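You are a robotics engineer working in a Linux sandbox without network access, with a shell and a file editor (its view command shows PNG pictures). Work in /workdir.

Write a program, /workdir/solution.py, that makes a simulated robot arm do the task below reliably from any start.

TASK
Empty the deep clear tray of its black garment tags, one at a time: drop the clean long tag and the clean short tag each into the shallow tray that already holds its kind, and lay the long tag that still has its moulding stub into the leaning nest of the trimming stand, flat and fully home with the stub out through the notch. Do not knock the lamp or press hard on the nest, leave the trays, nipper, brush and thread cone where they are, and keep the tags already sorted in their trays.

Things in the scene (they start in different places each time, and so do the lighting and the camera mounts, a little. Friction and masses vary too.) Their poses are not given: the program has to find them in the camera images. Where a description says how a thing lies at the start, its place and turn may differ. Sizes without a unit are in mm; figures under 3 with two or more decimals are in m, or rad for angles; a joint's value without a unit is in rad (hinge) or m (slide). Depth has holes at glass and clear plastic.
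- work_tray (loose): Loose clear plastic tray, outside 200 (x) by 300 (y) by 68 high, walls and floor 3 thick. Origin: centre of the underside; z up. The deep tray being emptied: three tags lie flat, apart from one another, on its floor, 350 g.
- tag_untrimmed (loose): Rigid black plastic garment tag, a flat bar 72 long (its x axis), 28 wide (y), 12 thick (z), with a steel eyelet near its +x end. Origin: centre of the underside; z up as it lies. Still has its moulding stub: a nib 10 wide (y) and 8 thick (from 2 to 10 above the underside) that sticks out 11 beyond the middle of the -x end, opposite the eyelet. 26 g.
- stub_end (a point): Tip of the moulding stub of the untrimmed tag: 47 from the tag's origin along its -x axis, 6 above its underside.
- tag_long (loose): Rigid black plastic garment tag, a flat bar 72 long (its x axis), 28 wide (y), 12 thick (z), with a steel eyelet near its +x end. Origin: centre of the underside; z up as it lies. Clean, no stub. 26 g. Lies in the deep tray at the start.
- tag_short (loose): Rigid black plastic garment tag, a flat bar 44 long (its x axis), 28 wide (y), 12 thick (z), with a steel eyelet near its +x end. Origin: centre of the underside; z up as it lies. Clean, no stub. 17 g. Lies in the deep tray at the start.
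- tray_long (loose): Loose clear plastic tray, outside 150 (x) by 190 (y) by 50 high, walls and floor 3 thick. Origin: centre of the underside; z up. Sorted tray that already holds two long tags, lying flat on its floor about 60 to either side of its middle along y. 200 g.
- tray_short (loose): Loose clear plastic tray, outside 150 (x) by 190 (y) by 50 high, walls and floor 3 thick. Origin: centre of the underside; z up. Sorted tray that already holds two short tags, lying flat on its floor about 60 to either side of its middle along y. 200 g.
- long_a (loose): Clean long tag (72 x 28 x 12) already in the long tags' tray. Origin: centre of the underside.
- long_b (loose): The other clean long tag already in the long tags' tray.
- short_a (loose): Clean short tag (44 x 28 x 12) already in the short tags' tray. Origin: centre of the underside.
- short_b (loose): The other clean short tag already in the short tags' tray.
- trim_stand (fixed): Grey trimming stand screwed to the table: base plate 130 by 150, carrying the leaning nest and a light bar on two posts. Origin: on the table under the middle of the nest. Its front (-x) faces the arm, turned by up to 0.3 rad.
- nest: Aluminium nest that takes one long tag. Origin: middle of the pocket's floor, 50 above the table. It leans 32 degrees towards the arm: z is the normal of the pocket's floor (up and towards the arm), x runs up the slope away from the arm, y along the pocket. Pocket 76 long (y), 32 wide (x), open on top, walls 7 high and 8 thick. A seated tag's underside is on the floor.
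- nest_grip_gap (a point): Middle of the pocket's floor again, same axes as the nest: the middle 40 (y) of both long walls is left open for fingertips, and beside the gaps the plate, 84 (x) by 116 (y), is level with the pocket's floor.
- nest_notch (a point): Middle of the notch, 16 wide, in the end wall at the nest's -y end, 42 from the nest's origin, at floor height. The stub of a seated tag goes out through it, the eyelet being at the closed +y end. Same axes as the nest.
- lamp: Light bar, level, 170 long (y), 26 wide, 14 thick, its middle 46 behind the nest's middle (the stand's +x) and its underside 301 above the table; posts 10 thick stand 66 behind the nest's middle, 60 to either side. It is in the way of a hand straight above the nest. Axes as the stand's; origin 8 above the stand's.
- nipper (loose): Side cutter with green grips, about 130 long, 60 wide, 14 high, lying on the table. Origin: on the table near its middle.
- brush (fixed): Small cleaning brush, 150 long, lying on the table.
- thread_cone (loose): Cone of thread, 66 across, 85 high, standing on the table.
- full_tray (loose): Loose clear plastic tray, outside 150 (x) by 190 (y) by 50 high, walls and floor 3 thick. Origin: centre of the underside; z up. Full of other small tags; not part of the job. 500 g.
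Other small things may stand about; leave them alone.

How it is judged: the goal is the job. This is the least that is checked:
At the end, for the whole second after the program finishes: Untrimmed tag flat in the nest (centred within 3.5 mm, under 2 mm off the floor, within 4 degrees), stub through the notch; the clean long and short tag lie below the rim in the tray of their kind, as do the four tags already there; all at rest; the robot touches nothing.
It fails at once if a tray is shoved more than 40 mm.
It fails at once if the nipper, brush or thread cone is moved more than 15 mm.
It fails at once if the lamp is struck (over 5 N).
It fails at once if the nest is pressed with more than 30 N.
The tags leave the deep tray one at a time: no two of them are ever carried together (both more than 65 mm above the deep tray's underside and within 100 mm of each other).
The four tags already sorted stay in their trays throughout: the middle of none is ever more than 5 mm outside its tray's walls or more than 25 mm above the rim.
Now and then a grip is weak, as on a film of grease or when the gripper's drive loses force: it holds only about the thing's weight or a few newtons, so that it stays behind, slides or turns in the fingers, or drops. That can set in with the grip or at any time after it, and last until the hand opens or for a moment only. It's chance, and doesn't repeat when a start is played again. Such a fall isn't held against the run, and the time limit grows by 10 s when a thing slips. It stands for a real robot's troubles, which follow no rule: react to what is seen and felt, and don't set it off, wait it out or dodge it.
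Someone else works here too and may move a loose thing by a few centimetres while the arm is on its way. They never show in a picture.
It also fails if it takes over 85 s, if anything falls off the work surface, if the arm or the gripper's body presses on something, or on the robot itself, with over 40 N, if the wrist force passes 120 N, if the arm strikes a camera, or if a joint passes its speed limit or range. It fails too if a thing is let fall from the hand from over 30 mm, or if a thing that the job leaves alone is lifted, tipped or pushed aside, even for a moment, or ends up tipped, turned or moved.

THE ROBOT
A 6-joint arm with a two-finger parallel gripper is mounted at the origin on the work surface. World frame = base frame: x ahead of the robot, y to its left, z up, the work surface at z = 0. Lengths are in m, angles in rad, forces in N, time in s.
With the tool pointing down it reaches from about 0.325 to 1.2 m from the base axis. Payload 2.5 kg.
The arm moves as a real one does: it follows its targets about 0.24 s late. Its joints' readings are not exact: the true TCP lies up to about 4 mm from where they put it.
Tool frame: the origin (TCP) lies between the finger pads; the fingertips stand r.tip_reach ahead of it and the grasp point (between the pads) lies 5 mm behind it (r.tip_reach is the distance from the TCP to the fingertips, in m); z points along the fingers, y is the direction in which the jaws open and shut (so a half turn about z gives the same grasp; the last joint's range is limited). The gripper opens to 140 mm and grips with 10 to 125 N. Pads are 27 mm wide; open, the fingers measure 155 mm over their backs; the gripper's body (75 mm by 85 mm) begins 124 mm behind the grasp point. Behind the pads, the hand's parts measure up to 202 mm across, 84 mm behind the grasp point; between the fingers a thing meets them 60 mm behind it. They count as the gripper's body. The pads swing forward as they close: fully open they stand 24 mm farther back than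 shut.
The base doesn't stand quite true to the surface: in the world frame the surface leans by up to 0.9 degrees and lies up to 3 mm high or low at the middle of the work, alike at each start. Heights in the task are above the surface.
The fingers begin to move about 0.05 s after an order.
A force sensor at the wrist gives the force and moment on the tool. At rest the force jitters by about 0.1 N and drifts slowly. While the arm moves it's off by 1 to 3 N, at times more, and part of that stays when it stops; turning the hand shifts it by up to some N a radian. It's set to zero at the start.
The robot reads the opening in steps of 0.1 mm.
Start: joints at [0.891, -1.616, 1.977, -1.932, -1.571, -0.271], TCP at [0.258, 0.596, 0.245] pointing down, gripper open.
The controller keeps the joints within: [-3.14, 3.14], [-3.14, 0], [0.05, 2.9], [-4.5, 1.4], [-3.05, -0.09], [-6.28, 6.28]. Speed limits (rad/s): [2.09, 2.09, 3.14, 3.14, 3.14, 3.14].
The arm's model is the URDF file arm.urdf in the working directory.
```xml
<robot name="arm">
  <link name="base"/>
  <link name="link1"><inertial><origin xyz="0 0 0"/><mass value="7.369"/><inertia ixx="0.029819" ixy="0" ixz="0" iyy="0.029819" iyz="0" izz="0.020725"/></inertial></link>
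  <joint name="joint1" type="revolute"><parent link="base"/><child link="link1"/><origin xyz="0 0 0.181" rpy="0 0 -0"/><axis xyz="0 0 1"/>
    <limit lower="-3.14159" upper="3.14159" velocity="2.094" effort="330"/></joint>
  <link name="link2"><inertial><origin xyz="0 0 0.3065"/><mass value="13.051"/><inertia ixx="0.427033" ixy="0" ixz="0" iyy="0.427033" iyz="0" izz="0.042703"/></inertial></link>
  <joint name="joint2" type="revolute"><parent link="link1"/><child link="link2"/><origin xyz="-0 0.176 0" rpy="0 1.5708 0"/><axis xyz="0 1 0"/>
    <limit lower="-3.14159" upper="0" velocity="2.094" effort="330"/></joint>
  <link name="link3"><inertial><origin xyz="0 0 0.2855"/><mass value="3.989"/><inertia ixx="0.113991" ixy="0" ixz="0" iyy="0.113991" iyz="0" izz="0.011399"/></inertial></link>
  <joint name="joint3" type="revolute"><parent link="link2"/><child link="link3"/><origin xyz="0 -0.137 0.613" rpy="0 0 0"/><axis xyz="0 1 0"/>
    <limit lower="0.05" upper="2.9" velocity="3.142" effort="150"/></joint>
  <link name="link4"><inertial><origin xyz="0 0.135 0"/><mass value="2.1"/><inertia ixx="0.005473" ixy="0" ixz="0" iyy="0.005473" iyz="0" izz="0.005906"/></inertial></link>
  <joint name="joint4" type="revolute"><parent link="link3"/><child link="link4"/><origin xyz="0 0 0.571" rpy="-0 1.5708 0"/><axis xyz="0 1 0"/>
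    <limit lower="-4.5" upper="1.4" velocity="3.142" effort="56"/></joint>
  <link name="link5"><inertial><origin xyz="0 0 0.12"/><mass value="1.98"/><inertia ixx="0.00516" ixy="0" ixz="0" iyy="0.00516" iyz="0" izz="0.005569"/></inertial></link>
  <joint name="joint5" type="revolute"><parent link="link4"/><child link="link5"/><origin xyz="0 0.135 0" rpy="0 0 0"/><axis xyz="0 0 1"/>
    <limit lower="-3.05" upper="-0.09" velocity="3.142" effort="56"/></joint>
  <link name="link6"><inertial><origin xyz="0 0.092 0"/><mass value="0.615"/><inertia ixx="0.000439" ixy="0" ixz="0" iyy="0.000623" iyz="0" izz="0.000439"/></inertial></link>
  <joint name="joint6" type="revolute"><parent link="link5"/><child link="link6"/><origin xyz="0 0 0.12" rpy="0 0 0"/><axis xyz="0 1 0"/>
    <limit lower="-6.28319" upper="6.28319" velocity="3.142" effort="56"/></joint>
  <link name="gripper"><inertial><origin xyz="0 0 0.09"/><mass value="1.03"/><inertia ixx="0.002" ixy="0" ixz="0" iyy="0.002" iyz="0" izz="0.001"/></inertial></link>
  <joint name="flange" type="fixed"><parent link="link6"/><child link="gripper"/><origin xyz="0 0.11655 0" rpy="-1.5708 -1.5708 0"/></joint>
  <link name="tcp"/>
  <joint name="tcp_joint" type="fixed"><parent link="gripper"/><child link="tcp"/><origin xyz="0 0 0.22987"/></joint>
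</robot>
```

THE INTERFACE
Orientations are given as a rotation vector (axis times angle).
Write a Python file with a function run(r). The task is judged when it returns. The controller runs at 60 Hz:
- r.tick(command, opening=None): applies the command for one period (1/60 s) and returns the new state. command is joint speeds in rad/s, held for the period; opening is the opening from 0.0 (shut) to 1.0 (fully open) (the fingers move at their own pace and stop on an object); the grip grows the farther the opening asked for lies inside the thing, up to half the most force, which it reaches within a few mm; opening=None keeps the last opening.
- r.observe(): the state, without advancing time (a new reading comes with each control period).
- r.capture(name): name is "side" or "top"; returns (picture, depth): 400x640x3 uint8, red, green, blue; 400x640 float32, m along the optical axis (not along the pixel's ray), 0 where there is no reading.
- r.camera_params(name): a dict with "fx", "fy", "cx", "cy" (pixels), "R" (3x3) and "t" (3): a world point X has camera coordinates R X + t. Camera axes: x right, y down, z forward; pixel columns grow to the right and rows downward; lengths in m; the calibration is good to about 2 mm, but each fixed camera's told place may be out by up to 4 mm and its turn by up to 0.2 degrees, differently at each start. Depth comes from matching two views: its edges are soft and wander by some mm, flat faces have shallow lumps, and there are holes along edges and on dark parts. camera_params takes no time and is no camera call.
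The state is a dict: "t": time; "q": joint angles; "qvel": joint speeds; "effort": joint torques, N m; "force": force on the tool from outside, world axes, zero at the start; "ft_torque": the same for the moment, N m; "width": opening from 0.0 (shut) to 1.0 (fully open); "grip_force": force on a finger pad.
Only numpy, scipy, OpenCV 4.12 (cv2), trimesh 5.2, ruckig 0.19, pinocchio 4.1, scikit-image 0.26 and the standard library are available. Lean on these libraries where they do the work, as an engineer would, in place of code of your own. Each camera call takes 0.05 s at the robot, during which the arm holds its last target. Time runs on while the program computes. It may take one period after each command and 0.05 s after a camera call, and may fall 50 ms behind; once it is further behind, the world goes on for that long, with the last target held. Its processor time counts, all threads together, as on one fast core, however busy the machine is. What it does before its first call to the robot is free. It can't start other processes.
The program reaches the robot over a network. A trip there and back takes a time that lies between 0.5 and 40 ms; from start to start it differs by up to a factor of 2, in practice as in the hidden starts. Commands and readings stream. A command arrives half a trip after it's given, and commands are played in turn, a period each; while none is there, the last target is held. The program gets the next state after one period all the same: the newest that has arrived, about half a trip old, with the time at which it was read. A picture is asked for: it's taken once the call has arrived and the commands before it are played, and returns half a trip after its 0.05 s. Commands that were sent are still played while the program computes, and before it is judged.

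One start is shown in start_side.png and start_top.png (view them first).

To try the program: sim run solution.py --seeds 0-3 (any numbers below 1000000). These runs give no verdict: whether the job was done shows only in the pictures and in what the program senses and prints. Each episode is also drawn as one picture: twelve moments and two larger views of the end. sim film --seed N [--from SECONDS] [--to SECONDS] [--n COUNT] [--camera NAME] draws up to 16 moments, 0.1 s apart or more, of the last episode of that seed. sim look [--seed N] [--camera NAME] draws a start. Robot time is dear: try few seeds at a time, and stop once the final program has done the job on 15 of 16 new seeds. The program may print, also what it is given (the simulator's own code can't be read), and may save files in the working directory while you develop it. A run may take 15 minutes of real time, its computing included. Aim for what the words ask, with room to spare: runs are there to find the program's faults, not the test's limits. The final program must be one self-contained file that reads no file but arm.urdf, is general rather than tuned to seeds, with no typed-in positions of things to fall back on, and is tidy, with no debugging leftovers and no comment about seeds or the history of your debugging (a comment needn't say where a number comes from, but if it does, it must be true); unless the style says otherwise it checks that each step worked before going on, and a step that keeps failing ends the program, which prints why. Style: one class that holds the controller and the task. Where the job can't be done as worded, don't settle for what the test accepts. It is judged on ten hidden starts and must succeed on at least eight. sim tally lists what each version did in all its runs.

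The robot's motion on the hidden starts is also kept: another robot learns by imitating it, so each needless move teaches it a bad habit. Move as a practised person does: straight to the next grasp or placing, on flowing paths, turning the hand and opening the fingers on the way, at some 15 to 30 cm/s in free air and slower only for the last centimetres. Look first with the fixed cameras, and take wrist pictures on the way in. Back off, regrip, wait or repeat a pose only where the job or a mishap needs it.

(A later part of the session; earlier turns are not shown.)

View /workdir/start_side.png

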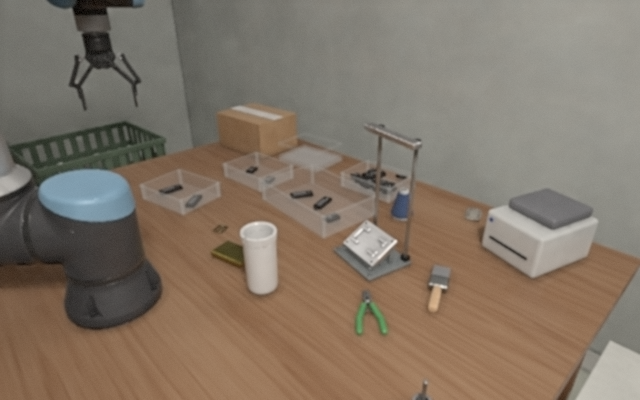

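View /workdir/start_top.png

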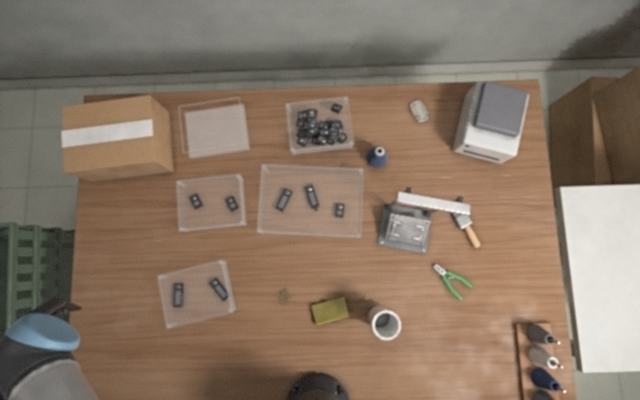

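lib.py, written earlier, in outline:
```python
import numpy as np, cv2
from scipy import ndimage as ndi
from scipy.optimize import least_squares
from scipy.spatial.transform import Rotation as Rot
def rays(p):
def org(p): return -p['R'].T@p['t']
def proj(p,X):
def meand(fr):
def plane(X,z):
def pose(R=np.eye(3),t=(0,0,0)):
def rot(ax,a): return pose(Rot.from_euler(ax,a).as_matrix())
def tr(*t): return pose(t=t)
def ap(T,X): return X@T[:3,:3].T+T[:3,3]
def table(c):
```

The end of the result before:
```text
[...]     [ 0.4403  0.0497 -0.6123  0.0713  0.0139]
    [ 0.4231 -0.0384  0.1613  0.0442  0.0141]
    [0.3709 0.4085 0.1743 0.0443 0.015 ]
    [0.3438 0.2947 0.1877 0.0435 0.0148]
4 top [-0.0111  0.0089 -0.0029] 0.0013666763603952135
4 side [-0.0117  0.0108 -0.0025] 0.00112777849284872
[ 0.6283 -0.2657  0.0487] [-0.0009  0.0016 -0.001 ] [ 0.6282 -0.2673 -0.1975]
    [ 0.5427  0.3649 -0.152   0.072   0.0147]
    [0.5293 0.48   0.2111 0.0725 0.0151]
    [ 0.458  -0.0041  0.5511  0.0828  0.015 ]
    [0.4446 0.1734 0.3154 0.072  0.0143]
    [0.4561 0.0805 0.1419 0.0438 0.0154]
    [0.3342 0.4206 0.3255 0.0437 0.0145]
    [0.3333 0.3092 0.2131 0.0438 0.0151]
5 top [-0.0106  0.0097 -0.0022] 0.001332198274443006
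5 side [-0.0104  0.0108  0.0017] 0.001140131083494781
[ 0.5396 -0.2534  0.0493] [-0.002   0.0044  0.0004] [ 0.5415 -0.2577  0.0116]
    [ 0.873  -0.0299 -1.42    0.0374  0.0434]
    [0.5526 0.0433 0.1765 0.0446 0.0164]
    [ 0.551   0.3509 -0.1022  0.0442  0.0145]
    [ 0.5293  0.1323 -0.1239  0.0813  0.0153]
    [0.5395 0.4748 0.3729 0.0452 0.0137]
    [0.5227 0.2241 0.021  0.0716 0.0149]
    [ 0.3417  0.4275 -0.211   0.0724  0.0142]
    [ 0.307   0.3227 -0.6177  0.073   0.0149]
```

```bash
cd /workdir; { cat lib.py; cat <<'E'
import pinocchio as pin, pickle
class A:
    def __init__(s,r):
        s.r=r; s.m=pin.buildModelFromUrdf('arm.urdf'); s.d=s.m.createData(); s.f=s.m.getFrameId('tcp')
        s.s=r.observe(); s.q=s.s['q'].copy(); s.log=[]; s.op=1.; s.pics=[]; s.lab=''
    def fk(s,q):
        pin.framesForwardKinematics(s.m,s.d,q); return s.d.oMf[s.f].homogeneous.copy()
    def ik(s,T,q):
        for i in range(3):
            e=pin.log6(pin.SE3(np.linalg.inv(s.fk(q))@T)).vector
            q=q+np.linalg.solve(pin.computeFrameJacobian(s.m,s.d,q,s.f),e)
        return q
    def go(s,T):
        q=s.ik(T,s.q); s.s=s.r.tick((q-s.q)*60,s.op); s.q=q
        s.log.append(dict(s.s,qc=q,T=s.fk(s.s['q']),Tc=T,lab=s.lab,op=s.op))
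    def move(s,T,dur):
        T0=s.fk(s.q); rv=Rot.from_matrix(T[:3,:3]@T0[:3,:3].T).as_rotvec(); n=int(dur*60)
        for i in range(1,n+1):
            u=i/n;u=u**3*(10-15*u+6*u*u)
            s.go(pose(Rot.from_rotvec(rv*u).as_matrix()@T0[:3,:3],T0[:3,3]+(T[:3,3]-T0[:3,3])*u))
    def wait(s,t):
        T=s.fk(s.q)
        for i in range(int(t*60)): s.go(T)
    def guard(s,d,v,mx,th=3):
        T=s.fk(s.q); f0=s.s['force']
        for i in range(int(mx/v*60)):
            T=tr(*(d*v/60))@T; s.go(T)
            if -(s.s['force']-f0)@d>th: return s.fk(s.s['q'])
        return s.fk(s.s['q'])
    def snap(s,l):
        s.pics.append((l,s.fk(s.s['q']),s.r.capture('top'),s.r.capture('side')))
E
} > dev.py; { cat dev.py; cat <<'E'
def run(r):
    a=A(r); fr=[r.capture('top') for i in range(3)]; fs=[r.capture('side') for i in range(3)]; p=r.camera_params('top')
    T,N,dd,b,tags=rough(fr,p); N=T@N
    t=max(tags,key=lambda t:t[2]); print(t, a.fk(a.q))
    G=T@tr(*t[0],.003)@rot('z',t[1])@tr(.002,0,0)@rot('x',np.pi)
    if G[:3,0]@a.fk(a.q)[:3,0]<-.9: print('flip?')
    a.op=.4; a.lab='fly'; a.move(G@tr(0,0,-.15),3); a.wait(.5); a.snap('above'); print(r.tip_reach)
    a.lab='down'; a.move(G@tr(0,0,-.024),1.2); a.wait(.5); a.snap('low')
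    a.lab='touch'; C=a.guard(G[:3,2],.008,.025); print('floor',(np.linalg.inv(G)@C)[:3,3])
    a.lab='hold';a.wait(.6)
    a.lab='back';a.move(C@tr(0,0,-.0045),.4); a.wait(.4)
    a.lab='close';a.op=.1; a.wait(1); a.snap('closed'); print(r.tip_reach)
    a.lab='lift';a.move(G@tr(0,0,-.13),1.2); a.wait(.4); a.snap('lift')
    H=N@rot('z',np.pi/2)@rot('x',np.pi)@tr(0,0,-.016)
    a.lab='carry';a.move(H@tr(0,0,-.09),2.5)
    for h in(.04,.02,.013):
        a.lab='hover';a.move(H@tr(0,0,-h),.7); a.wait(.5); a.snap('h%g'%h)
    a.lab='ins'; C=a.guard(H[:3,2],.005,.02); print('nest',(np.linalg.inv(H)@C)[:3,3])
    a.lab='hold2';a.wait(.5)
    a.lab='back2';a.move(C@tr(0,0,-.0015),.3); a.wait(.4); a.snap('in')
    if (np.linalg.inv(H)@C)[2,3]>-.004:
      C=a.fk(a.q)
      for k in(0,1):
        for sg in(1,-1):
            a.lab='p%d%d'%(k,sg); D=a.guard(N[:3,k]*sg,.003,.007,2); print(a.lab,(np.linalg.inv(N)@D)[:3,3]); a.move(C,.3); a.wait(.4)
    a.lab='open';a.op=.3;a.wait(.6); a.move(H@tr(0,0,-.1),1);a.wait(.4);a.snap('end')
    pickle.dump(dict(log=a.log,pics=a.pics,N=N,G=G,T=T,top=fr,side=fs,ptop=p,pside=r.camera_params('side')),open('data/e1.pkl','wb'))
E
} > e1.py; time sim run e1.py --seeds 0; ls pics
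```

```text
seed 0: ran (32.48 s, 0.23 s of it while the program computed)
  peaks (forces smoothed over 0.04 s; joint_speed as a share of its limit): {'wrist_N': 39.94, 'joint_speed': 0.53}
  printed:
    (array([ 0.535771  , -0.12660893]), np.float64(0.2595170294453433), np.float64(0.08161278436578329), np.float64(0.013904585028456777)) [[ 3.97492023e-01  9.17605630e-01 -3.28356127e-06  2.58389416e-01]
     [ 9.17605630e-01 -3.97492023e-01 -1.57456882e-05  5.96440797e-01]
     [-1.57535215e-05  3.24577114e-06 -1.00000000e+00  2.45200521e-01]
     [ 0.00000000e+00  0.00000000e+00  0.00000000e+00  1.00000000e+00]]
    0.014
    floor [ 3.37577018e-05  4.75390782e-05 -9.23399842e-03]
    0.014
    nest [-6.50976602e-06 -7.25322336e-06  3.34546159e-04]
    p01 [1.01707589e-03 7.31660061e-06 1.71349866e-02]
    p0-1 [-2.08321662e-03 -4.23534977e-06  1.71732895e-02]
    p11 [1.38216101e-06 3.49961498e-04 1.72317844e-02]
    p1-1 [-2.80563653e-05 -3.46049665e-03  1.71156127e-02]
seed 0 drawn, picture: /workdir/pics/film_7_0.png
1 run
a.png
b.png
film_7_0.png
side.png
top.png

real	0m43.884s
user	0m0.031s
sys	0m0.008s
```

```bash
cd /workdir; cat > v4.py <<'E'
from lib import *
import pickle
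np.set_printoptions(precision=2,suppress=True,linewidth=200)
d=pickle.load(open('data/e1.pkl','rb'));L=d['log']
Gi=np.linalg.inv(d['G']);Ni=np.linalg.inv(d['N'])
def show(i,F):
    l=L[i];print(l['lab'],'%.3f'%l['t'],ap(F,l['Tc'][:3,3])*1e3,ap(F,l['T'][:3,3])*1e3,F[:3,:3]@l['force'],l['ft_torque']*10,'%.1f %.1f'%(l['width']*140,l['grip_force']))
idx=lambda n:[i for i,l in enumerate(L) if l['lab']==n]
for i in idx('fly')[::10]+idx('down')[::8]+idx('touch')[:24]+idx('touch')[-6:]+idx('hold')[:26]+idx('back')[::4]+idx('close')[:36:2]+idx('lift')[::8]: show(i,Gi)
for i in idx('carry')[::15]+idx('ins')[::15]+idx('ins')[-6:]+idx('hold2')[:22:2]+idx('p01')[-56:-20:2]+idx('p11')[-56:-20:2]: show(i,Ni)
rows=[]
for k,n in ((2,'top'),(3,'side')):
  row=[]
  for P in d['pics']:
    u,v=proj(d['p'+n],(P[1] if P[0]!='end' else d['N'])[:3,3]).astype(int)
    row.append(cv2.resize(P[k][0][v-45:v+30,u-40:u+40,::-1],None,fx=4,fy=4,interpolation=cv2.INTER_CUBIC))
  row.append(row[-1]*0); rows+= [np.hstack(row[:5]),np.hstack(row[5:])]
cv2.imwrite('pics/a.png',np.vstack(rows))
E
python3 v4.py
```

View /workdir/pics/a.png

View /workdir/pics/film_7_0.png

```text
fly 0.450 [ -86.04 -773.06 -229.7 ] [ -86.04 -773.08 -229.71] [ 0.15  0.07 -0.14] [ 0.02 -0.03  0.02] 140.0 0.0
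fly 0.617 [ -85.86 -771.46 -229.53] [ -86.   -772.98 -229.69] [0.07 0.03 0.14] [ 0.21 -0.02  0.  ] 109.3 0.0
fly 0.783 [ -84.9  -762.84 -228.64] [ -85.84 -771.36 -229.53] [-0.39 -0.87  0.17] [0.56 0.23 0.01] 67.7 0.0
fly 0.950 [ -82.7  -743.07 -226.61] [ -85.   -764.33 -228.83] [-0.47 -0.24  0.1 ] [0.79 0.4  0.  ] 56.0 0.0
fly 1.117 [ -79.03 -710.08 -223.21] [ -83.05 -747.87 -227.15] [-0.41 -1.56  0.04] [ 1.06  0.45 -0.03] 56.0 0.0
fly 1.283 [ -73.84 -663.49 -218.4 ] [ -79.45 -719.4  -224.44] [-0.73 -1.18 -0.24] [1.21 0.53 0.  ] 56.0 0.0
fly 1.450 [ -67.26 -604.4  -212.31] [ -74.13 -677.75 -220.43] [-0.44 -0.13 -0.01] [ 1.03  0.4  -0.  ] 56.0 0.0
fly 1.617 [ -59.55 -535.05 -205.16] [ -67.18 -623.46 -215.14] [-0.21 -1.52 -0.59] [ 0.95  0.23 -0.02] 56.0 0.0
fly 1.783 [ -51.03 -458.53 -197.27] [ -58.9  -558.36 -208.62] [-1.54 -1.61  0.53] [0.56 0.16 0.01] 56.0 0.0
fly 1.950 [ -42.12 -378.48 -189.02] [ -49.83 -485.38 -201.01] [1.48 0.01 0.46] [ 0.38 -0.07 -0.06] 56.0 0.0
fly 2.117 [ -33.26 -298.83 -180.81] [ -40.51 -408.06 -192.71] [-0.58 -0.06 -0.97] [-0.02 -0.16  0.03] 56.0 0.0
fly 2.283 [ -24.87 -223.46 -173.04] [ -31.42 -330.03 -184.37] [ 1.21 -0.56 -0.38] [-0.27 -0.44 -0.06] 56.0 0.0
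fly 2.450 [ -17.35 -155.94 -166.08] [ -23.25 -254.73 -176.41] [ 0.27 -0.56  0.46] [-0.64 -0.42 -0.01] 56.0 0.0
fly 2.617 [ -11.04  -99.2  -160.23] [ -16.27 -185.46 -169.36] [0.14 0.71 0.36] [-0.96 -0.65  0.01] 56.0 0.0
fly 2.783 [  -6.15  -55.29 -155.7 ] [ -10.65 -125.27 -163.28] [1.58 1.01 1.54] [-1.27 -0.75  0.04] 56.0 0.0
fly 2.950 [  -2.78  -25.02 -152.58] [  -6.37  -76.63 -158.29] [ 0.73  0.86 -0.3 ] [-1.41 -0.69 -0.05] 56.0 0.0
fly 3.117 [  -0.86   -7.71 -150.8 ] [  -3.36  -40.95 -154.5 ] [0.71 1.08 0.47] [-1.42 -0.7  -0.03] 56.0 0.0
fly 3.283 [  -0.1    -0.9  -150.09] [  -1.47  -18.12 -152.02] [0.3  0.95 0.13] [-1.19 -0.66  0.  ] 56.0 0.0
fly 3.450 [  -0.    0. -150.] [  -0.5    -6.36 -150.74] [ 0.09  0.48 -0.18] [-1.   -0.5  -0.04] 56.0 0.0
fly 3.617 [  -0.    0. -150.] [  -0.15   -1.91 -150.2 ] [0.07 0.28 0.39] [-0.63 -0.45 -0.06] 56.0 0.0
fly 3.783 [  -0.    0. -150.] [  -0.05   -0.53 -150.05] [0.08 0.52 0.18] [-0.47 -0.38 -0.01] 56.0 0.0
down 4.058 [  -0.    0. -150.] [   0.     -0.06 -150.01] [ 0.23  0.08 -0.  ] [-0.46 -0.29 -0.02] 56.0 0.0
down 4.192 [  -0.      0.   -147.98] [   0.01   -0.02 -149.95] [-0.04  0.18 -0.01] [-0.39 -0.32  0.03] 56.0 0.0
down 4.325 [  -0.      0.   -138.73] [   0.08    0.06 -148.66] [-0.02  0.13 -0.09] [-0.41 -0.27 -0.07] 56.0 0.0
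down 4.458 [  -0.      0.   -120.91] [   0.18    0.15 -142.96] [ 0.61  0.2  -0.55] [-0.47 -0.36 -0.04] 56.0 0.0
down 4.592 [ -0.    0.  -96.8] [   0.26    0.21 -130.39] [ 0.58  0.29 -0.15] [-0.34 -0.28 -0.02] 56.0 0.0
down 4.725 [  0.    0.  -70.8] [   0.46    0.46 -111.42] [ 0.48  0.34 -0.42] [-0.42 -0.3   0.05] 56.0 0.0
down 4.858 [  0.     0.   -47.91] [  0.55   0.56 -88.34] [0.39 0.86 0.17] [-0.46 -0.36 -0.02] 56.0 0.0
down 4.992 [  0.     0.   -32.13] [  0.49   0.51 -65.26] [1.   0.68 0.06] [-0.38 -0.26 -0.03] 56.0 0.0
down 5.125 [  0.   0. -25.] [  0.29   0.31 -46.21] [-0.83  0.17  1.06] [-0.46 -0.37 -0.08] 56.0 0.0
down 5.258 [  0.  -0. -24.] [  0.08   0.1  -33.81] [0.27 0.7  0.36] [-0.36 -0.36 -0.04] 56.0 0.0
down 5.392 [  0.  -0. -24.] [ -0.01   0.01 -27.79] [ 0.14 -0.02  0.36] [-0.43 -0.42 -0.02] 56.0 0.0
down 5.525 [  0.  -0. -24.] [ -0.01  -0.01 -25.39] [0.15 0.6  0.01] [-0.46 -0.37 -0.03] 56.0 0.0
down 5.658 [  0.  -0. -24.] [ -0.    0.  -24.5] [0.5  0.34 0.04] [-0.41 -0.36 -0.  ] 56.0 0.0
touch 5.858 [  0.    -0.   -23.87] [  0.01   0.01 -24.11] [ 0.39  0.15 -0.07] [-0.43 -0.39 -0.03] 56.0 0.0
touch 5.875 [  0.    -0.   -23.73] [  0.02   0.01 -24.11] [ 0.2   0.47 -0.14] [-0.4  -0.46 -0.09] 56.0 0.0
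touch 5.892 [  0.   -0.  -23.6] [  0.     0.   -24.08] [ 0.02  0.28 -0.07] [-0.41 -0.35 -0.03] 56.0 0.0
touch 5.908 [  0.    -0.   -23.47] [  0.01  -0.   -24.07] [0.28 0.15 0.02] [-0.43 -0.35 -0.05] 56.0 0.0
touch 5.925 [  0.    -0.   -23.33] [  0.01  -0.   -24.05] [ 0.46  0.26 -0.18] [-0.41 -0.37 -0.05] 56.0 0.0
touch 5.942 [  0.   -0.  -23.2] [  0.02   0.   -24.04] [0.3  0.27 0.08] [-0.43 -0.39 -0.04] 56.0 0.0
touch 5.958 [  0.    -0.   -23.07] [  0.01   0.01 -23.99] [0.22 0.09 0.17] [-0.41 -0.42  0.04] 56.0 0.0
touch 5.975 [  0.    -0.   -22.93] [  0.02   0.   -23.96] [ 0.26  0.29 -0.21] [-0.4  -0.38  0.03] 56.0 0.0
touch 5.992 [  0.   -0.  -22.8] [  0.02   0.02 -23.92] [ 0.48 -0.02  0.13] [-0.34 -0.3  -0.01] 56.0 0.0
touch 6.008 [  0.    -0.   -22.67] [  0.01   0.01 -23.86] [ 0.21  0.12 -0.18] [-0.4  -0.36 -0.04] 56.0 0.0
touch 6.025 [  0.    -0.   -22.53] [  0.02   0.01 -23.8 ] [ 0.4   0.2  -0.24] [-0.44 -0.37  0.06] 56.0 0.0
touch 6.042 [  0.   -0.  -22.4] [  0.02   0.02 -23.74] [ 0.37  0.41 -0.15] [-0.41 -0.36 -0.03] 56.0 0.0
touch 6.058 [  0.    -0.   -22.27] [  0.01   0.01 -23.66] [ 0.37  0.27 -0.1 ] [-0.42 -0.41  0.  ] 56.0 0.0
touch 6.075 [  0.    -0.   -22.13] [  0.02   0.01 -23.58] [ 0.2   0.27 -0.21] [-0.35 -0.4  -0.01] 56.0 0.0
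touch 6.092 [  0.  -0. -22.] [  0.01   0.01 -23.49] [0.45 0.36 0.01] [-0.42 -0.37 -0.11] 56.0 0.0
touch 6.108 [  0.    -0.   -21.87] [  0.02   0.01 -23.41] [ 0.24  0.31 -0.24] [-0.38 -0.3   0.05] 56.0 0.0
touch 6.125 [  0.    -0.   -21.73] [  0.02   0.01 -23.3 ] [ 0.28  0.2  -0.05] [-0.49 -0.39 -0.06] 56.0 0.0
touch 6.142 [  0.   -0.  -21.6] [  0.01   0.01 -23.21] [ 0.24  0.2  -0.1 ] [-0.47 -0.42 -0.01] 56.0 0.0
touch 6.158 [  0.    -0.   -21.47] [  0.02   0.02 -23.1 ] [ 0.29  0.14 -0.09] [-0.34 -0.39 -0.08] 56.0 0.0
touch 6.175 [  0.     0.   -21.33] [  0.02   0.01 -23.  ] [ 0.24  0.24 -0.16] [-0.36 -0.41 -0.04] 56.0 0.0
touch 6.192 [  0.    0.  -21.2] [  0.01   0.02 -22.88] [0.22 0.34 0.18] [-0.42 -0.37 -0.02] 56.0 0.0
touch 6.208 [  0.    -0.   -21.07] [  0.01   0.   -22.76] [0.16 0.33 0.03] [-0.46 -0.4   0.06] 56.0 0.0
touch 6.225 [  0.     0.   -20.93] [  0.     0.01 -22.65] [0.09 0.43 0.17] [-0.45 -0.43 -0.06] 56.0 0.0
touch 6.242 [  0.    0.  -20.8] [  0.02   0.01 -22.55] [ 0.15 -0.06  0.11] [-0.44 -0.4  -0.  ] 56.0 0.0
touch 7.842 [ 0.  0. -8.] [ 0.01 -0.   -9.86] [ 0.52  0.25 -0.16] [-0.32 -0.4  -0.04] 56.0 0.0
touch 7.858 [ 0.    0.   -7.87] [ 0.01  0.01 -9.73] [ 0.42  0.33 -0.18] [-0.36 -0.42  0.01] 56.0 0.0
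touch 7.875 [ 0.    0.   -7.73] [ 0.01  0.01 -9.6 ] [ 0.55 -0.02  0.12] [-0.38 -0.48 -0.06] 56.0 0.0
touch 7.892 [ 0.   0.  -7.6] [ 0.01  0.   -9.46] [ 0.59  0.25 -0.17] [-0.34 -0.41 -0.02] 56.0 0.0
touch 7.908 [ 0.    0.   -7.47] [ 0.01  0.   -9.33] [ 0.16 -0.13 -1.31] [-0.72 -0.13 -0.04] 56.0 0.8
touch 7.925 [ 0.    0.   -7.33] [ 0.03  0.05 -9.23] [-2.38 -1.25 -8.76] [-0.68  9.94 -0.82] 56.0 4.1
hold 7.942 [ 0.    0.   -7.33] [ 0.08  0.14 -9.19] [ -3.43  -2.82 -12.57] [ 1.97 14.19 -1.02] 56.0 6.3
hold 7.958 [ 0.    0.   -7.33] [ 0.14  0.21 -9.15] [ -3.53  -3.29 -14.74] [ 3.98 14.63 -1.04] 56.0 7.3
hold 7.975 [ 0.    0.   -7.33] [ 0.2   0.29 -9.11] [ -4.13  -3.77 -16.81] [ 4.81 16.62 -1.08] 56.0 8.5
hold 7.992 [ 0.    0.   -7.33] [ 0.28  0.37 -9.09] [ -4.49  -4.11 -18.93] [ 5.58 18.19 -1.13] 56.0 9.5
hold 8.008 [ 0.    0.   -7.33] [ 0.34  0.43 -9.05] [ -5.15  -4.97 -21.99] [ 7.35 21.41 -0.54] 56.0 10.9
hold 8.025 [ 0.    0.   -7.33] [ 0.41  0.49 -9.03] [ -5.53  -5.36 -24.13] [ 8.94 23.67  0.22] 56.0 12.1
hold 8.042 [ 0.    0.   -7.33] [ 0.46  0.56 -9.01] [ -5.99  -6.11 -25.96] [10.35 25.32  0.76] 56.0 13.0
hold 8.058 [ 0.    0.   -7.33] [ 0.54  0.61 -9.01] [ -5.95  -6.11 -27.26] [11.35 26.61  1.25] 56.0 13.7
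hold 8.075 [ 0.    0.   -7.33] [ 0.59  0.67 -8.99] [ -6.03  -6.56 -28.76] [12.25 27.73  1.64] 56.0 14.4
hold 8.092 [ 0.    0.   -7.33] [ 0.65  0.71 -8.98] [ -6.49  -6.71 -30.06] [13.03 28.59  1.96] 56.0 14.9
hold 8.108 [ 0.    0.   -7.33] [ 0.7   0.75 -8.97] [ -6.51  -6.54 -30.88] [13.73 29.47  2.3 ] 56.0 15.4
hold 8.125 [ 0.    0.   -7.33] [ 0.75  0.8  -8.97] [ -6.93  -6.82 -31.84] [14.26 30.11  2.55] 56.0 15.9
hold 8.142 [ 0.    0.   -7.33] [ 0.79  0.84 -8.96] [ -7.02  -6.84 -32.86] [14.88 30.69  2.82] 56.0 16.3
hold 8.158 [ 0.    0.   -7.33] [ 0.83  0.87 -8.96] [ -7.12  -6.91 -33.33] [15.32 31.27  3.  ] 56.0 16.6
hold 8.175 [ 0.    0.   -7.33] [ 0.87  0.9  -8.95] [ -7.05  -7.19 -33.96] [15.74 31.76  3.21] 56.0 16.9
hold 8.192 [ 0.    0.   -7.33] [ 0.89  0.93 -8.95] [ -7.17  -7.24 -34.74] [16.14 32.2   3.37] 56.0 17.2
hold 8.208 [ 0.    0.   -7.33] [ 0.92  0.95 -8.94] [ -7.42  -7.31 -35.22] [16.51 32.62  3.52] 56.0 17.4
hold 8.225 [ 0.    0.   -7.33] [ 0.95  0.97 -8.94] [ -7.42  -7.09 -35.55] [16.8  32.86  3.59] 56.0 17.7
hold 8.242 [ 0.    0.   -7.33] [ 0.97  0.99 -8.94] [ -7.57  -7.36 -36.03] [17.01 33.28  3.76] 56.0 17.8
hold 8.258 [ 0.    0.   -7.33] [ 0.99  1.01 -8.94] [ -7.22  -7.25 -36.3 ] [17.31 33.56  3.84] 56.0 18.0
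hold 8.275 [ 0.    0.   -7.33] [ 1.    1.02 -8.92] [ -7.41  -7.44 -36.32] [17.47 33.74  3.92] 56.0 18.2
hold 8.292 [ 0.    0.   -7.33] [ 1.02  1.03 -8.93] [ -7.6   -7.48 -36.57] [17.66 33.89  4.02] 56.0 18.3
hold 8.308 [ 0.    0.   -7.33] [ 1.03  1.04 -8.92] [ -7.81  -7.39 -37.05] [17.82 34.12  4.06] 56.0 18.4
hold 8.325 [ 0.    0.   -7.33] [ 1.04  1.06 -8.93] [ -7.83  -7.1  -37.19] [18.02 34.36  4.15] 56.0 18.5
hold 8.342 [ 0.    0.   -7.33] [ 1.06  1.07 -8.93] [ -7.9   -7.67 -37.7 ] [18.21 34.53  4.14] 56.0 18.6
hold 8.358 [ 0.    0.   -7.33] [ 1.08  1.08 -8.93] [ -7.91  -7.31 -37.53] [18.28 34.6   4.16] 56.0 18.7
back 8.542 [ 0.    0.   -7.34] [ 1.12  1.11 -8.91] [ -7.83  -7.63 -38.48] [19.04 35.26  4.42] 56.0 19.1
back 8.608 [ 0.    0.   -7.75] [ 1.12  1.12 -8.92] [ -8.06  -7.6  -38.47] [19.06 35.26  4.4 ] 56.0 19.1
back 8.675 [ 0.01  0.01 -9.09] [ 1.12  1.11 -8.95] [ -6.31  -6.31 -33.55] [15.78 28.    4.42] 56.0 16.8
back 8.742 [  0.02   0.03 -11.03] [ 1.07  1.   -9.06] [  2.41  -0.76 -13.55] [ 3.29 -7.64  2.26] 56.0 6.7
back 8.808 [  0.03   0.04 -12.76] [ 0.76  0.68 -9.26] [ 1.15  1.3  -1.15] [-2.98 -3.81  0.21] 56.0 0.6
back 8.875 [  0.03   0.05 -13.63] [ 0.15  0.16 -9.7 ] [0.02 0.29 0.66] [-0.24 -0.11  0.  ] 56.0 0.0
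back 8.942 [  0.03   0.05 -13.73] [  0.04   0.04 -10.73] [0.14 0.46 0.12] [-0.45 -0.32 -0.09] 56.0 0.0
back 9.008 [  0.03   0.05 -13.73] [  0.06   0.06 -11.74] [ 0.17  0.31 -0.19] [-0.45 -0.3  -0.03] 56.0 0.0
back 9.075 [  0.03   0.05 -13.73] [  0.07   0.07 -12.47] [ 0.06  0.46 -0.13] [-0.51 -0.2  -0.05] 56.0 0.0
back 9.142 [  0.03   0.05 -13.73] [  0.06   0.07 -12.95] [ 0.24  0.14 -0.19] [-0.45 -0.3  -0.04] 56.0 0.0
back 9.208 [  0.03   0.05 -13.73] [  0.07   0.08 -13.27] [-0.13  0.53  0.17] [-0.5  -0.38 -0.01] 56.0 0.0
back 9.275 [  0.03   0.05 -13.73] [  0.06   0.07 -13.46] [ 0.23  0.12 -0.19] [-0.45 -0.31 -0.02] 56.0 0.0
close 9.342 [  0.03   0.05 -13.73] [  0.05   0.06 -13.57] [0.34 0.28 0.1 ] [-0.47 -0.33  0.  ] 56.0 0.0
close 9.375 [  0.03   0.05 -13.73] [  0.05   0.06 -13.6 ] [ 0.38  0.28 -0.03] [-0.48 -0.34 -0.  ] 56.0 0.0
close 9.408 [  0.03   0.05 -13.73] [  0.04   0.06 -13.63] [0.15 0.2  0.08] [-0.43 -0.41  0.02] 50.0 0.0
close 9.442 [  0.03   0.05 -13.73] [  0.05   0.05 -13.67] [ 0.08  0.26 -0.17] [-0.53 -0.39  0.01] 42.0 0.0
close 9.475 [  0.03   0.05 -13.73] [  0.04   0.05 -13.67] [0.4  0.28 0.08] [-0.5  -0.36 -0.03] 33.6 0.0
close 9.508 [  0.03   0.05 -13.73] [  0.07   0.09 -13.72] [ -9.37  -6.41 -34.91] [12.19 36.61 -0.27] 25.9 33.9
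close 9.542 [  0.03   0.05 -13.73] [  0.38   0.42 -14.12] [-0.44 -0.42 -5.5 ] [3.07 3.08 0.05] 24.2 61.9
close 9.575 [  0.03   0.05 -13.73] [  0.36   0.39 -14.1 ] [-0.19  0.25 -6.04] [0.34 1.64 0.09] 24.2 61.9
close 9.608 [  0.03   0.05 -13.73] [  0.37   0.4  -14.1 ] [-0.06  0.3  -5.99] [0.2  1.27 0.03] 24.2 61.9
close 9.642 [  0.03   0.05 -13.73] [  0.36   0.39 -14.11] [ 0.09  0.44 -5.83] [0.   1.03 0.04] 24.2 61.9
close 9.675 [  0.03   0.05 -13.73] [  0.37   0.4  -14.1 ] [-0.27  0.44 -5.74] [0.02 0.8  0.03] 24.2 61.9
close 9.708 [  0.03   0.05 -13.73] [  0.35   0.39 -14.09] [ 0.15  0.25 -5.55] [-0.04  0.6   0.09] 24.2 61.9
close 9.742 [  0.03   0.05 -13.73] [  0.36   0.39 -14.1 ] [-0.38  0.16 -5.68] [-0.17  0.48  0.02] 24.2 61.9
close 9.775 [  0.03   0.05 -13.73] [  0.37   0.4  -14.11] [-0.1   0.42 -5.72] [-0.15  0.46  0.01] 24.2 61.9
close 9.808 [  0.03   0.05 -13.73] [  0.36   0.4  -14.11] [-0.06  0.49 -5.61] [-0.11  0.4   0.06] 24.2 61.9
close 9.842 [  0.03   0.05 -13.73] [  0.37   0.4  -14.1 ] [ 0.07  0.61 -5.63] [-0.22  0.28  0.02] 24.2 61.9
close 9.875 [  0.03   0.05 -13.73] [  0.37   0.4  -14.12] [ 0.12  0.28 -5.42] [-0.19  0.25  0.03] 24.2 61.9
close 9.908 [  0.03   0.05 -13.73] [  0.36   0.39 -14.1 ] [-0.02  0.53 -5.45] [-0.18  0.2   0.04] 24.2 61.9
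lift 10.450 [  0.03   0.05 -13.74] [  0.36   0.39 -14.1 ] [ 0.17  0.37 -5.32] [-0.08  0.01  0.01] 24.2 61.9
lift 10.583 [  0.03   0.05 -15.6 ] [  0.36   0.38 -14.14] [ 0.95  1.06 -2.48] [-1.64 -3.01 -0.07] 24.2 61.7
lift 10.717 [  0.03   0.04 -24.13] [ -0.01   0.01 -15.02] [0.22 0.45 0.21] [-0.42 -0.33 -0.05] 24.2 61.4
lift 10.850 [  0.03   0.04 -40.58] [ -0.08  -0.04 -20.22] [-0.06  0.46  1.29] [-0.34 -0.43 -0.01] 24.2 61.4
lift 10.983 [  0.02   0.03 -62.83] [ -0.     0.03 -31.64] [0.47 0.54 0.99] [-0.44 -0.36 -0.08] 24.2 61.4
lift 11.117 [  0.01   0.02 -86.81] [  0.18   0.21 -49.06] [-0.47  0.73  0.94] [-0.38 -0.42  0.01] 24.2 61.4
lift 11.250 [   0.01    0.01 -107.94] [  0.39   0.42 -70.23] [0.38 0.05 0.19] [-0.47 -0.37 -0.03] 24.2 61.4
lift 11.383 [   0.     0.  -122.5] [  0.51   0.54 -91.51] [-0.08  0.58  0.14] [-0.44 -0.34 -0.06] 24.2 61.4
lift 11.517 [   0.      0.   -129.08] [   0.47    0.48 -109.17] [0.12 0.4  0.2 ] [-0.43 -0.39 -0.04] 24.2 61.4
lift 11.650 [  -0.   -0. -130.] [   0.35    0.35 -120.77] [ 0.42  0.26 -0.74] [-0.42 -0.38 -0.03] 24.2 61.4
lift 11.783 [  -0.   -0. -130.] [   0.19    0.18 -126.43] [0.62 0.62 0.05] [-0.42 -0.41 -0.06] 24.2 61.4
lift 11.917 [  -0.   -0. -130.] [   0.09    0.07 -128.7 ] [0.63 0.5  0.18] [-0.38 -0.45  0.01] 24.2 61.4
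carry 12.158 [ 91.53 204.4   41.69] [ 91.43 204.41  41.5 ] [ 0.07 -0.04 -0.6 ] [-0.44 -0.37 -0.  ] 24.2 61.4
carry 12.408 [ 90.59 202.3   42.35] [ 91.42 204.19  41.72] [-0.21  0.   -0.54] [-0.34 -0.45  0.  ] 24.2 61.4
carry 12.658 [ 85.75 191.49  45.75] [ 89.84 200.55  42.87] [ 0.8  -0.09 -0.34] [ 0.05 -0.48 -0.05] 24.2 61.4
carry 12.908 [ 75.79 169.25  52.75] [ 84.38 188.34  46.6 ] [ 0.19 -0.13 -0.74] [0.55 0.31 0.  ] 24.2 61.4
carry 13.158 [ 61.42 137.15  62.85] [ 74.27 165.31  53.62] [ 0.88  0.1  -0.23] [1.2  1.95 0.03] 24.2 61.4
carry 13.408 [44.62 99.65 74.65] [ 59.96 133.38  63.37] [ 0.59  0.36 -0.8 ] [1.39 4.5  0.03] 24.2 61.4
carry 13.658 [28.01 62.55 86.32] [43.34 96.98 74.52] [-0.1   0.13 -0.03] [0.73 7.25 0.13] 24.2 61.4
carry 13.908 [14.13 31.55 96.07] [27.18 61.46 85.53] [-0.67 -0.44  0.37] [-0.65  9.72 -0.04] 24.2 61.4
carry 14.158 [  4.84  10.82 102.6 ] [14.01 31.79 95.21] [-0.33  0.63  0.06] [-2.02 11.43  0.  ] 24.2 61.4
carry 14.408 [  0.64   1.44 105.55] [  5.24  11.91 101.89] [-0.29 -0.42 -0.17] [-3.22 12.23 -0.04] 24.2 61.4
ins 18.583 [ 0.    0.   28.92] [-0.02  0.01 29.01] [-0.3  -0.08  0.15] [-3.33 12.55  0.14] 24.2 61.4
ins 18.833 [ 0.    0.   27.67] [-0.01 -0.   28.61] [-0.38  0.34  0.2 ] [-3.25 12.53  0.18] 24.2 61.4
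ins 19.083 [ 0.    0.   26.42] [-0.01  0.   27.54] [-0.5   0.04  0.07] [-3.45 12.49  0.1 ] 24.2 61.4
ins 19.333 [ 0.   -0.   25.17] [-0.01  0.01 26.31] [-0.89  0.16 -0.22] [-3.34 12.55  0.18] 24.2 61.4
ins 19.583 [ 0.   -0.   23.92] [-0.01  0.   25.07] [-0.21  0.19 -0.16] [-3.26 12.51  0.17] 24.2 61.4
ins 19.833 [ 0.   -0.   22.67] [-0.01  0.02 23.82] [-0.36  0.21  0.06] [-3.28 12.53  0.1 ] 24.2 61.4
ins 20.083 [ 0.   -0.   21.42] [-0.    0.01 22.57] [-0.53  0.29  0.1 ] [-3.26 12.56  0.2 ] 24.2 61.4
ins 20.333 [ 0.   -0.   20.17] [-0.01  0.01 21.32] [-0.31  0.21  0.11] [-3.2  12.51  0.22] 24.2 61.4
ins 20.583 [ 0.   -0.   18.92] [ 0.    0.   20.08] [-0.23  0.22  0.02] [-3.29 12.49  0.1 ] 24.2 61.4
ins 20.833 [ 0.   -0.   17.67] [-0.01  0.   18.82] [-0.2   0.06  0.54] [-3.26 12.49  0.22] 24.2 61.4
ins 21.083 [ 0.   -0.   16.42] [-0.01  0.01 17.57] [-0.47 -0.11  0.03] [-3.28 12.51  0.2 ] 24.2 61.4
ins 21.333 [ 0.   -0.   15.17] [-0.01  0.   16.33] [-0.07  0.1  -0.05] [-3.24 12.56  0.17] 24.2 61.4
ins 21.383 [ 0.   -0.   14.92] [-0.01  0.01 16.07] [-0.51  0.34  0.07] [-3.17 12.52  0.22] 24.2 61.4
ins 21.400 [ 0.   -0.   14.83] [-0.01  0.01 15.98] [-0.17  0.46  0.13] [-3.27 12.48  0.17] 24.2 61.4
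ins 21.417 [ 0.   -0.   14.75] [-0.   -0.   15.91] [-0.38  0.41  0.2 ] [-3.23 12.56  0.15] 24.2 61.4
ins 21.433 [ 0.   -0.   14.67] [-0.01  0.01 15.82] [-0.48  0.15  0.07] [-3.24 12.57  0.18] 24.2 61.4
ins 21.450 [ 0.   -0.   14.58] [-0.    0.01 15.74] [-0.22  0.59  1.53] [-2.38 12.94  0.73] 24.2 61.6
ins 21.467 [ 0.  -0.  14.5] [-0.01 -0.01 15.67] [-1.1   2.07  7.52] [ 1.02 15.88  3.11] 24.2 62.1
hold2 21.483 [ 0.   0.  14.5] [ 0.02 -0.08 15.63] [-0.95  2.56 10.8 ] [ 2.39 17.23  4.12] 24.2 62.4
hold2 21.517 [ 0.   0.  14.5] [ 0.09 -0.25 15.6 ] [-1.2   3.38 15.26] [ 4.92 19.26  5.96] 24.2 62.8
hold2 21.550 [ 0.   0.  14.5] [ 0.15 -0.41 15.56] [-1.85  4.88 19.45] [ 7.7  21.19  7.88] 24.2 63.1
hold2 21.583 [ 0.   0.  14.5] [ 0.21 -0.56 15.54] [-2.02  5.44 22.64] [10.04 22.8   9.53] 24.2 63.5
hold2 21.617 [ 0.   0.  14.5] [ 0.26 -0.68 15.51] [-2.03  6.14 25.48] [11.97 24.11 10.79] 24.2 63.7
hold2 21.650 [ 0.   0.  14.5] [ 0.31 -0.78 15.5 ] [-2.05  6.91 27.73] [13.47 25.18 11.95] 24.2 63.9
hold2 21.683 [ 0.   0.  14.5] [ 0.34 -0.86 15.49] [-2.35  7.08 29.2 ] [14.57 25.97 12.65] 24.2 64.1
hold2 21.717 [ 0.   0.  14.5] [ 0.36 -0.93 15.48] [-2.16  7.32 30.74] [15.56 26.57 13.34] 24.2 64.2
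hold2 21.750 [ 0.   0.  14.5] [ 0.39 -0.98 15.47] [-2.56  8.11 31.78] [16.26 27.05 13.85] 24.2 64.3
hold2 21.783 [ 0.   0.  14.5] [ 0.4  -1.03 15.47] [-2.34  7.8  32.73] [16.87 27.4  14.25] 24.2 64.4
hold2 21.817 [ 0.   0.  14.5] [ 0.41 -1.05 15.46] [-2.46  8.06 33.33] [17.18 27.72 14.52] 24.2 64.4
p01 23.175 [ 1.19 -0.01 17.17] [ 0.53  0.   17.15] [-0.53  0.21 -0.  ] [-3.27 12.52  0.09] 24.2 61.4
p01 23.208 [ 1.29 -0.01 17.17] [ 0.63  0.01 17.15] [-0.44  0.23 -0.23] [-3.22 12.55  0.13] 24.2 61.4
p01 23.242 [ 1.39 -0.01 17.17] [ 0.72 -0.   17.16] [-0.54 -0.02  0.07] [-3.28 12.53  0.15] 24.2 61.4
p01 23.275 [ 1.49 -0.01 17.17] [ 0.81  0.   17.15] [-0.51  0.37 -0.29] [-3.27 12.52  0.21] 24.2 61.4
p01 23.308 [ 1.59 -0.01 17.17] [ 0.9   0.   17.15] [-0.99  0.4  -0.08] [-3.9  14.52  0.31] 24.2 61.4
p01 23.342 [ 1.69 -0.01 17.17] [ 0.96 -0.   17.15] [-1.71 -0.11 -0.12] [-5.3  17.06  0.19] 24.2 61.4
p01 23.375 [ 1.79 -0.01 17.17] [ 1.    0.   17.15] [-2.56  0.01  0.04] [-6.29 19.34  0.11] 24.2 61.4
p01 23.408 [ 1.84 -0.01 17.17] [ 1.04  0.01 17.14] [-3.27 -0.25  0.47] [-7.3  21.59  0.18] 24.2 61.5
p01 23.442 [ 1.78 -0.01 17.17] [ 1.09  0.01 17.13] [-4.   -0.18  0.34] [-8.44 23.92  0.13] 24.2 61.5
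p01 23.475 [ 1.59 -0.01 17.17] [ 1.12  0.   17.13] [-4.53 -0.81  0.56] [-9.22 26.13  0.18] 24.2 61.5
p01 23.508 [ 1.29 -0.01 17.17] [ 1.15  0.   17.12] [-4.85 -0.6   0.75] [-9.87 27.6   0.17] 24.2 61.5
p01 23.542 [ 0.92 -0.01 17.17] [ 1.16  0.   17.12] [-5.01 -0.42  1.  ] [-9.95 28.1   0.26] 24.2 61.5
p01 23.575 [ 0.54 -0.01 17.17] [ 1.15 -0.01 17.13] [-4.73 -0.48  0.85] [-9.61 27.06  0.23] 24.2 61.5
p01 23.608 [ 0.24 -0.01 17.17] [ 1.07 -0.03 17.14] [-4.1  -0.57  0.34] [-9.19 24.6  -0.2 ] 24.2 61.5
p01 23.642 [ 0.06 -0.01 17.17] [ 1.01 -0.04 17.15] [-3.31 -0.61  0.14] [-8.24 21.96 -0.24] 24.2 61.5
p01 23.675 [-0.   -0.01 17.17] [ 0.94 -0.04 17.15] [-2.3  -0.46  0.29] [-6.36 18.16 -0.13] 24.2 61.4
p01 23.708 [-0.01 -0.01 17.17] [ 0.86 -0.02 17.14] [-1.21  0.01 -0.11] [-4.41 14.44  0.07] 24.2 61.4
p01 23.742 [-0.01 -0.01 17.17] [ 0.78  0.   17.14] [-0.37  0.18 -0.15] [-3.24 12.5   0.17] 24.2 61.4
p11 25.925 [-0.01  0.49 17.17] [-0.05  0.06 17.16] [-0.22 -0.05  0.25] [-3.33 12.53  0.22] 24.2 61.5
p11 25.958 [-0.01  0.59 17.17] [-0.04  0.11 17.16] [-0.56 -0.02  0.2 ] [-3.29 12.56  0.18] 24.2 61.5
p11 25.992 [-0.01  0.69 17.17] [-0.04  0.18 17.15] [-0.49 -0.01  0.03] [-3.33 12.54  0.18] 24.2 61.5
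p11 26.025 [-0.01  0.79 17.17] [-0.03  0.24 17.15] [-0.52  0.27  0.24] [-3.35 12.5   0.11] 24.2 61.5
p11 26.058 [-0.01  0.89 17.17] [-0.03  0.29 17.16] [-0.41 -0.78  0.35] [-5.83 12.4  -1.18] 24.2 61.5
p11 26.092 [-0.01  0.99 17.17] [-0.01  0.31 17.19] [-0.61 -1.35 -0.11] [-7.41 12.33 -2.01] 24.2 61.5
p11 26.125 [-0.01  1.09 17.17] [ 0.01  0.33 17.22] [-0.57 -1.7  -0.32] [-9.05 12.14 -2.88] 24.2 61.5
p11 26.158 [-0.01  1.14 17.17] [ 0.01  0.37 17.24] [-0.89 -2.43 -0.56] [-10.81  12.    -3.92] 24.2 61.5
p11 26.192 [-0.01  1.1  17.17] [ 0.03  0.39 17.28] [-0.98 -2.65 -0.47] [-12.62  11.62  -4.92] 24.2 61.5
p11 26.225 [-0.01  0.99 17.17] [ 0.04  0.41 17.3 ] [-0.65 -3.15 -0.4 ] [-13.95  11.5   -5.69] 24.2 61.5
p11 26.258 [-0.01  0.8  17.17] [ 0.06  0.43 17.33] [-0.78 -3.52 -0.59] [-15.01  11.56  -6.16] 24.2 61.5
p11 26.292 [-0.01  0.57 17.17] [ 0.06  0.43 17.35] [-0.91 -3.62 -0.8 ] [-15.4   11.2   -6.55] 24.2 61.5
p11 26.325 [-0.01  0.34 17.17] [ 0.07  0.44 17.36] [-1.06 -3.51 -0.46] [-15.05  11.71  -6.22] 24.2 61.5
p11 26.358 [-0.01  0.15 17.17] [ 0.07  0.4  17.37] [-0.71 -3.22 -0.34] [-13.56  11.49  -5.5 ] 24.2 61.5
p11 26.392 [-0.01  0.03 17.17] [ 0.06  0.38 17.36] [-0.53 -2.46 -0.04] [-11.83  11.82  -4.56] 24.2 61.5
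p11 26.425 [-0.01 -0.   17.17] [ 0.05  0.34 17.34] [-0.83 -2.14 -0.04] [-9.79 12.03 -3.39] 24.2 61.6
p11 26.458 [-0.01 -0.01 17.17] [ 0.03  0.31 17.32] [-0.57 -1.22  0.59] [-7.7  12.18 -2.24] 24.2 61.6
p11 26.492 [-0.01 -0.01 17.17] [ 0.04  0.25 17.3 ] [-0.26 -0.79  0.29] [-6.21 11.98 -1.46] 24.2 61.6
```

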